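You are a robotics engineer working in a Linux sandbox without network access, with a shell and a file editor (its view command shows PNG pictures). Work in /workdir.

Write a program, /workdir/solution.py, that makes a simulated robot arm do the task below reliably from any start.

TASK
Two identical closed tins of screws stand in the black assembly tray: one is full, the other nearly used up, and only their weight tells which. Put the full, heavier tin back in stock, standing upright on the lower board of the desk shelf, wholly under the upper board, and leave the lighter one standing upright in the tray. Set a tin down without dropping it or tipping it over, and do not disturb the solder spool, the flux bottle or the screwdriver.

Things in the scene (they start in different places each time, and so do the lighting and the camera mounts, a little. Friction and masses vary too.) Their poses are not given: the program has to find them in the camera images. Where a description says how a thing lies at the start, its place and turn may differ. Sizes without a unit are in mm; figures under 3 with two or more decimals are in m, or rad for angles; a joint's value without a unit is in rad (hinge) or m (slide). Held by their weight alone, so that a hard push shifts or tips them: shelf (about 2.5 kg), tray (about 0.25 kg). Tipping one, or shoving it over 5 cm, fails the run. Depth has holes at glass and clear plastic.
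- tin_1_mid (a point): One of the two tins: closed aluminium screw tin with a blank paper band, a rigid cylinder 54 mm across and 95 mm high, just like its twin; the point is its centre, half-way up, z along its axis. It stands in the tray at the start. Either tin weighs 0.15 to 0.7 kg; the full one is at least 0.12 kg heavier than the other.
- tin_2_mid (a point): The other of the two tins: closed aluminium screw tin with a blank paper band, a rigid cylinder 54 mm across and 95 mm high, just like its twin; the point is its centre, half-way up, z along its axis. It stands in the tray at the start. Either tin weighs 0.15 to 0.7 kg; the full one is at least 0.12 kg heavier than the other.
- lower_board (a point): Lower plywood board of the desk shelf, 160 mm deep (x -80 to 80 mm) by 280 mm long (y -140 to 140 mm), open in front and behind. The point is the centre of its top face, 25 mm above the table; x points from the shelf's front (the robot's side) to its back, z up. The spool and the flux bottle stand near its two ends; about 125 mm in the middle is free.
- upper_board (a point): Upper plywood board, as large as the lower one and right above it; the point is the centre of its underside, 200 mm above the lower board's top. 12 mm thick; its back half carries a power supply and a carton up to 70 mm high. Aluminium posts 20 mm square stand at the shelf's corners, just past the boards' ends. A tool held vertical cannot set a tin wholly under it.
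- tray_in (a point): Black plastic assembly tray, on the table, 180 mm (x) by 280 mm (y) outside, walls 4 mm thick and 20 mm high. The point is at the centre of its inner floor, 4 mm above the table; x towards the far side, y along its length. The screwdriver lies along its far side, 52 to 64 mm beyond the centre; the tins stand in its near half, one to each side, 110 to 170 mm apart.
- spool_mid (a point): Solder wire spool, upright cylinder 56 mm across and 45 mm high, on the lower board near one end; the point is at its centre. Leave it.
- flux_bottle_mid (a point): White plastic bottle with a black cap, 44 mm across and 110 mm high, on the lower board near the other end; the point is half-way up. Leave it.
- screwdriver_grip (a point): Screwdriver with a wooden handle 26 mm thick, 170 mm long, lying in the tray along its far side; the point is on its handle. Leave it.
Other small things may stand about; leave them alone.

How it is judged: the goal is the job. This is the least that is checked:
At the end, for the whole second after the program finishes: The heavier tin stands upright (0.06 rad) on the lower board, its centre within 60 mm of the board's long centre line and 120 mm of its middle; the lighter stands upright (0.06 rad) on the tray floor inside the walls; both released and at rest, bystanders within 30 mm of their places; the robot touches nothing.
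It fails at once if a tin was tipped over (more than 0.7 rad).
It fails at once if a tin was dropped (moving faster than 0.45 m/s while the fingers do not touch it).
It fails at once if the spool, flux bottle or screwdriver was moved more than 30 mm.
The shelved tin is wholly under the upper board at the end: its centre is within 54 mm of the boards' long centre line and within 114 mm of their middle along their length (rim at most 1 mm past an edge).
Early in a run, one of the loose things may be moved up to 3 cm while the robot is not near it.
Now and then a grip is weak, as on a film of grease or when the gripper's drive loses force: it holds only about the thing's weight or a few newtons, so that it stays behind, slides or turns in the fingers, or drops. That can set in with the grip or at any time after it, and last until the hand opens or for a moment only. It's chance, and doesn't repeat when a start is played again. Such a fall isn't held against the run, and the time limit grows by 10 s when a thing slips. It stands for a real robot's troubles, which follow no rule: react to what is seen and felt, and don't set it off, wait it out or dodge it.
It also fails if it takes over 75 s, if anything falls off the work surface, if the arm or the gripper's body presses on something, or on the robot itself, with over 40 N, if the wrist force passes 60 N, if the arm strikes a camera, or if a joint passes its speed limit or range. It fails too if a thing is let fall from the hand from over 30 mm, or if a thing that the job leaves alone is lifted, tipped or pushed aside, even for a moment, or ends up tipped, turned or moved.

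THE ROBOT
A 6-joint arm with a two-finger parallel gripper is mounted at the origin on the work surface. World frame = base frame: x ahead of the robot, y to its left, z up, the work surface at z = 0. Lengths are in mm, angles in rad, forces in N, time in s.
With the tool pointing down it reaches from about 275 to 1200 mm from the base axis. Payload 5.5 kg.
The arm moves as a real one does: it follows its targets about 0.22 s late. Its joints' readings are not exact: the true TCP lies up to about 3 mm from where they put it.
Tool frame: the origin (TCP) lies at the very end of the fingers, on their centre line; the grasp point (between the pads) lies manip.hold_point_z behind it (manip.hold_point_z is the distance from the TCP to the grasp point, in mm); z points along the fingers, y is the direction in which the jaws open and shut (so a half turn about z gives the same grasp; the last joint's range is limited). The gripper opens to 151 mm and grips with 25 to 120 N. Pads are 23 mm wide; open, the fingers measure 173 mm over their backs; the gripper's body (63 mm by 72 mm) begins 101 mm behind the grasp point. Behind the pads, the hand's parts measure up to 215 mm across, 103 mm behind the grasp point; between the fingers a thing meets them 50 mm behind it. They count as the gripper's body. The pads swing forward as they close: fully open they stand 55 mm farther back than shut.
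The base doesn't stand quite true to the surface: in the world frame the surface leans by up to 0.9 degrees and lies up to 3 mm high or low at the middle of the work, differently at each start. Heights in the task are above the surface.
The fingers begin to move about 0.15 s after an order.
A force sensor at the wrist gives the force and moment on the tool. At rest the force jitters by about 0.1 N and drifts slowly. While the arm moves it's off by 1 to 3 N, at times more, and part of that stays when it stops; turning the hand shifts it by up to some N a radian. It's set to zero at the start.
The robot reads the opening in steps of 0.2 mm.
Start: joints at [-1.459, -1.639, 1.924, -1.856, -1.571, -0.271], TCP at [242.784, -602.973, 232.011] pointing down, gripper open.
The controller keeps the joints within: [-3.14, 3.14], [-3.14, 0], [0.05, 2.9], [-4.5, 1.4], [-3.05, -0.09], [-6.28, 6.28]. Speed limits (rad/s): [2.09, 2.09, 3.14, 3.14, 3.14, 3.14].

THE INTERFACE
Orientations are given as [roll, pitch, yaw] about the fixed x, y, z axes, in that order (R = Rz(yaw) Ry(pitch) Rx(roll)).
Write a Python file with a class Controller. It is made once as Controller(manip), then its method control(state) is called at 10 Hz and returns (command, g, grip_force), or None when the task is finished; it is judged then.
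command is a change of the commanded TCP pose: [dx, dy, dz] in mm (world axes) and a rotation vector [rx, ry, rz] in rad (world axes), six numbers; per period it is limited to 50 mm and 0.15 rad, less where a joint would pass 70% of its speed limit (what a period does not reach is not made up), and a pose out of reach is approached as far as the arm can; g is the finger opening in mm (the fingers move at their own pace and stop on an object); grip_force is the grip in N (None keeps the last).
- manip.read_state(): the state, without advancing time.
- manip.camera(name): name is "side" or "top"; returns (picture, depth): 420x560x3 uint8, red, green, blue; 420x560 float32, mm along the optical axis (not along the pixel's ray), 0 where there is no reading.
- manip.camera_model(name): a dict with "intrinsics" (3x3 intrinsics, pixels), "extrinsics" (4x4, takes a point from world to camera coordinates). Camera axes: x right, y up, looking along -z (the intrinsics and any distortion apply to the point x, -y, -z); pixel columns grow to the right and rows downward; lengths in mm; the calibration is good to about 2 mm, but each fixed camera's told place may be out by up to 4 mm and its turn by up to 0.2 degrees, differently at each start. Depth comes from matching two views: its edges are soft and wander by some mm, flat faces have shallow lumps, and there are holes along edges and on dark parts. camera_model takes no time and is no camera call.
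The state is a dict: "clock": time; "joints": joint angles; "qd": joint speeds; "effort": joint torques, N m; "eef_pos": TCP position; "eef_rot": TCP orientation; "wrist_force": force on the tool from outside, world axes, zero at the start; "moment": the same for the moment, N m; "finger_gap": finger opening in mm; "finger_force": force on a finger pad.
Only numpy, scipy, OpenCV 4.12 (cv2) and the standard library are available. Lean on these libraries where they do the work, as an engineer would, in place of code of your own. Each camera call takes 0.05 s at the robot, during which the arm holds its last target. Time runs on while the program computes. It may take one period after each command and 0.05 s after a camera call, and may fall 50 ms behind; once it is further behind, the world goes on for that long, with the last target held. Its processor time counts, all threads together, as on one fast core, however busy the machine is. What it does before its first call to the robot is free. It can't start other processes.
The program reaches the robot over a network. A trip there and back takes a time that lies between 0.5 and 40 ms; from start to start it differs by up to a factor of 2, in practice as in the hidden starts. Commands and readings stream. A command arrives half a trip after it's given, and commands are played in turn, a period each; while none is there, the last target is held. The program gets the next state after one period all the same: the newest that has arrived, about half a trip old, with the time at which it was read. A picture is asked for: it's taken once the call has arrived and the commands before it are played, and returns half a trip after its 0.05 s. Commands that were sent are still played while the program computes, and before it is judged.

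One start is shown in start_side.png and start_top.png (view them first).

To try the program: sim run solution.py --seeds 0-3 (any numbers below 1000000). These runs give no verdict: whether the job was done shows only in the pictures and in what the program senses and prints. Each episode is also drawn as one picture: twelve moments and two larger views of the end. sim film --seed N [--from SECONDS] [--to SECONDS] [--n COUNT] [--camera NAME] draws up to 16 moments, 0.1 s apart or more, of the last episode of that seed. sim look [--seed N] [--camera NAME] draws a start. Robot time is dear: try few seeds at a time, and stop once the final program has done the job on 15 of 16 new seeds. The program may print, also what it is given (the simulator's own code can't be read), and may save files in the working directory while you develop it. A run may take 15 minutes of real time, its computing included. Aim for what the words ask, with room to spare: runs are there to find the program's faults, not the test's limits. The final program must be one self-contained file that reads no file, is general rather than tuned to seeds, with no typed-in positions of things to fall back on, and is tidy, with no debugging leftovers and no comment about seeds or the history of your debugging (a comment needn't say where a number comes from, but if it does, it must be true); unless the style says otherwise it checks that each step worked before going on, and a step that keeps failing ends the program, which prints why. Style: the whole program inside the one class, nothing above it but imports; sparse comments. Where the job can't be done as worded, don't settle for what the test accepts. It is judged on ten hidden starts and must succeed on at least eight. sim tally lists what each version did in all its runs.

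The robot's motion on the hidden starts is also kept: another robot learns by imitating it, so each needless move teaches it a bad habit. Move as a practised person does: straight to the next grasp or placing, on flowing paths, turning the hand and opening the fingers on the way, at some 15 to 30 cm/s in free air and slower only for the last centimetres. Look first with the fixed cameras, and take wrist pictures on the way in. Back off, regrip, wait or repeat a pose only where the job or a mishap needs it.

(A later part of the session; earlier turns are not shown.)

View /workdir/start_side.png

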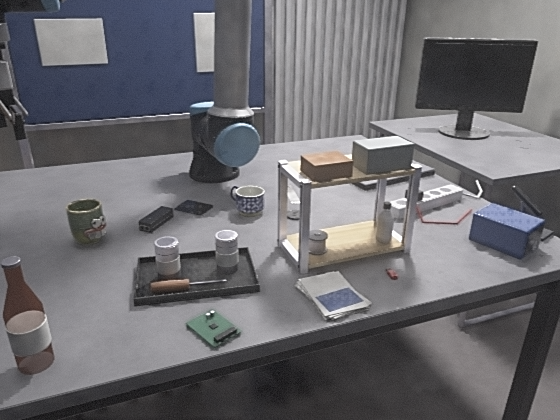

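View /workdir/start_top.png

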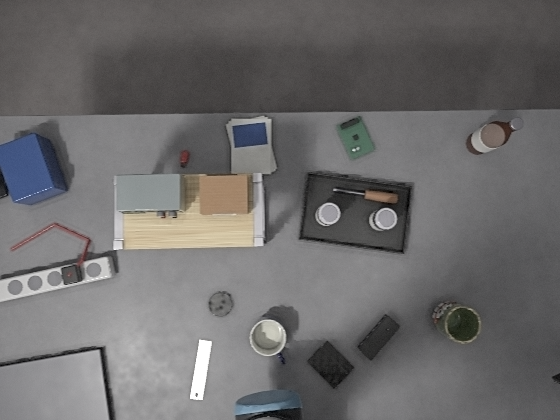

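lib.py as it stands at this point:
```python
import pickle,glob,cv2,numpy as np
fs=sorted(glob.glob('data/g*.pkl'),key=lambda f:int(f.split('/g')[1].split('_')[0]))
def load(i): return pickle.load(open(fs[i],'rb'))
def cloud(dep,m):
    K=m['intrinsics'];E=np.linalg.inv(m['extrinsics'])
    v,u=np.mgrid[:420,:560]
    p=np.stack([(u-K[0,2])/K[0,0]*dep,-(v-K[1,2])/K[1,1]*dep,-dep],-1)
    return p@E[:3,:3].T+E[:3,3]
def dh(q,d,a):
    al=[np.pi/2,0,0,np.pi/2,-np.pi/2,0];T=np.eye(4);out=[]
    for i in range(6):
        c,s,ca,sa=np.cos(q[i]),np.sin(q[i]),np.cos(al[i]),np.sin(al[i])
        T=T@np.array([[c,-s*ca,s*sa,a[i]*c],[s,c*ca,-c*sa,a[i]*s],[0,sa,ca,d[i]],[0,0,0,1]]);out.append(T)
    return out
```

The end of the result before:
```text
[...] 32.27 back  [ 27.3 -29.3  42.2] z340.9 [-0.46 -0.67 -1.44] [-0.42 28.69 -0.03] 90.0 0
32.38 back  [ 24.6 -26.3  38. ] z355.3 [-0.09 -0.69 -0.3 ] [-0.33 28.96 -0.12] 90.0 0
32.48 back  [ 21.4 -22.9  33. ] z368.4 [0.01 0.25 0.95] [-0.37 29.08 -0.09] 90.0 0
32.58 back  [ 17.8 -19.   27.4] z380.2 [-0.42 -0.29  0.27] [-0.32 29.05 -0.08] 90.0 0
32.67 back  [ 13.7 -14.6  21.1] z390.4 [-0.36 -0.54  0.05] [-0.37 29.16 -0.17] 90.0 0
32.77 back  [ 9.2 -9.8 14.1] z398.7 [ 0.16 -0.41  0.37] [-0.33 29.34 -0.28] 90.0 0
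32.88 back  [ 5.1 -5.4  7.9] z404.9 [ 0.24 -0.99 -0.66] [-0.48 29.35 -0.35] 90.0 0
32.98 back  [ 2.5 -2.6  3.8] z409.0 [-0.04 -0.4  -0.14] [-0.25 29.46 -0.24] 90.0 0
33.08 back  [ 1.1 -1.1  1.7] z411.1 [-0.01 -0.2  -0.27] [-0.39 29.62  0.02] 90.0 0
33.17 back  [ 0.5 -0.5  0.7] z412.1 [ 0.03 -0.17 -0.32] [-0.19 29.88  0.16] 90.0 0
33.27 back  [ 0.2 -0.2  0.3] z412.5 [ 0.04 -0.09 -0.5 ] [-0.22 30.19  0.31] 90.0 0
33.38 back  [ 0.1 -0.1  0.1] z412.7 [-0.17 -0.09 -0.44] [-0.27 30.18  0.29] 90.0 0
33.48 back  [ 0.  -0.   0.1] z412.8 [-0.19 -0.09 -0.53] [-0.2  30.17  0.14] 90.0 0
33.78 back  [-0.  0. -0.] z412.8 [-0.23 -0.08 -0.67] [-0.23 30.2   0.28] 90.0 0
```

View /workdir/pics/film_13_0.png

```bash
cd /workdir; cat > a2.py <<'E'
from lib import *
from scipy.spatial.transform import Rotation as Ro
log,pics=pickle.load(open('e1.pkl','rb'))
rows=[]
for k in('open','hold1','h90','h54'):
    st,d=pics[k];R=Ro.from_euler('xyz',st['eef_rot']);a=np.zeros((400,900,3),np.uint8);b=a.copy();cr=[]
    for n,col in(('top',(0,255,0)),('side',(0,160,255))):
        fr,m=d[n];dep=fr[0][1];P=cloud(dep,m)[dep>0];P=P[P[:,2]>30]
        L=R.inv().apply(P-st['eef_pos']);L=L[(abs(L[:,0])<100)&(abs(L[:,1])<100)&(L[:,2]<50)&(L[:,2]>-400)]
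        for p in L:
            cv2.circle(a,(int(100-2*p[2]),int(200+2*p[1])),1,col,-1);cv2.circle(b,(int(100-2*p[2]),int(200-2*p[0])),1,col,-1)
        c=m['extrinsics']@np.r_[st['eef_pos']-R.apply([0,0,60]),1];u=m['intrinsics']@(c[:3]*[1,-1,-1]);u=u[:2]/u[2]
        cr.append(cv2.resize(cv2.getRectSubPix(fr[0][0][:,:,::-1].copy(),(150,100),tuple(u)),(300,200),interpolation=cv2.INTER_CUBIC))
    for im in(a,b):
        for x in range(0,900,100):cv2.line(im,(x,0),(x,400),(90,90,90))
        for x in range(0,400,100):cv2.line(im,(0,x),(900,x),(90,90,90))
    rows.append(np.hstack([a[:,:800],b[:,:800],np.vstack(cr)]))
cv2.imwrite('v.png',np.vstack(rows))
E
python3 a2.py
```

View /workdir/v.png

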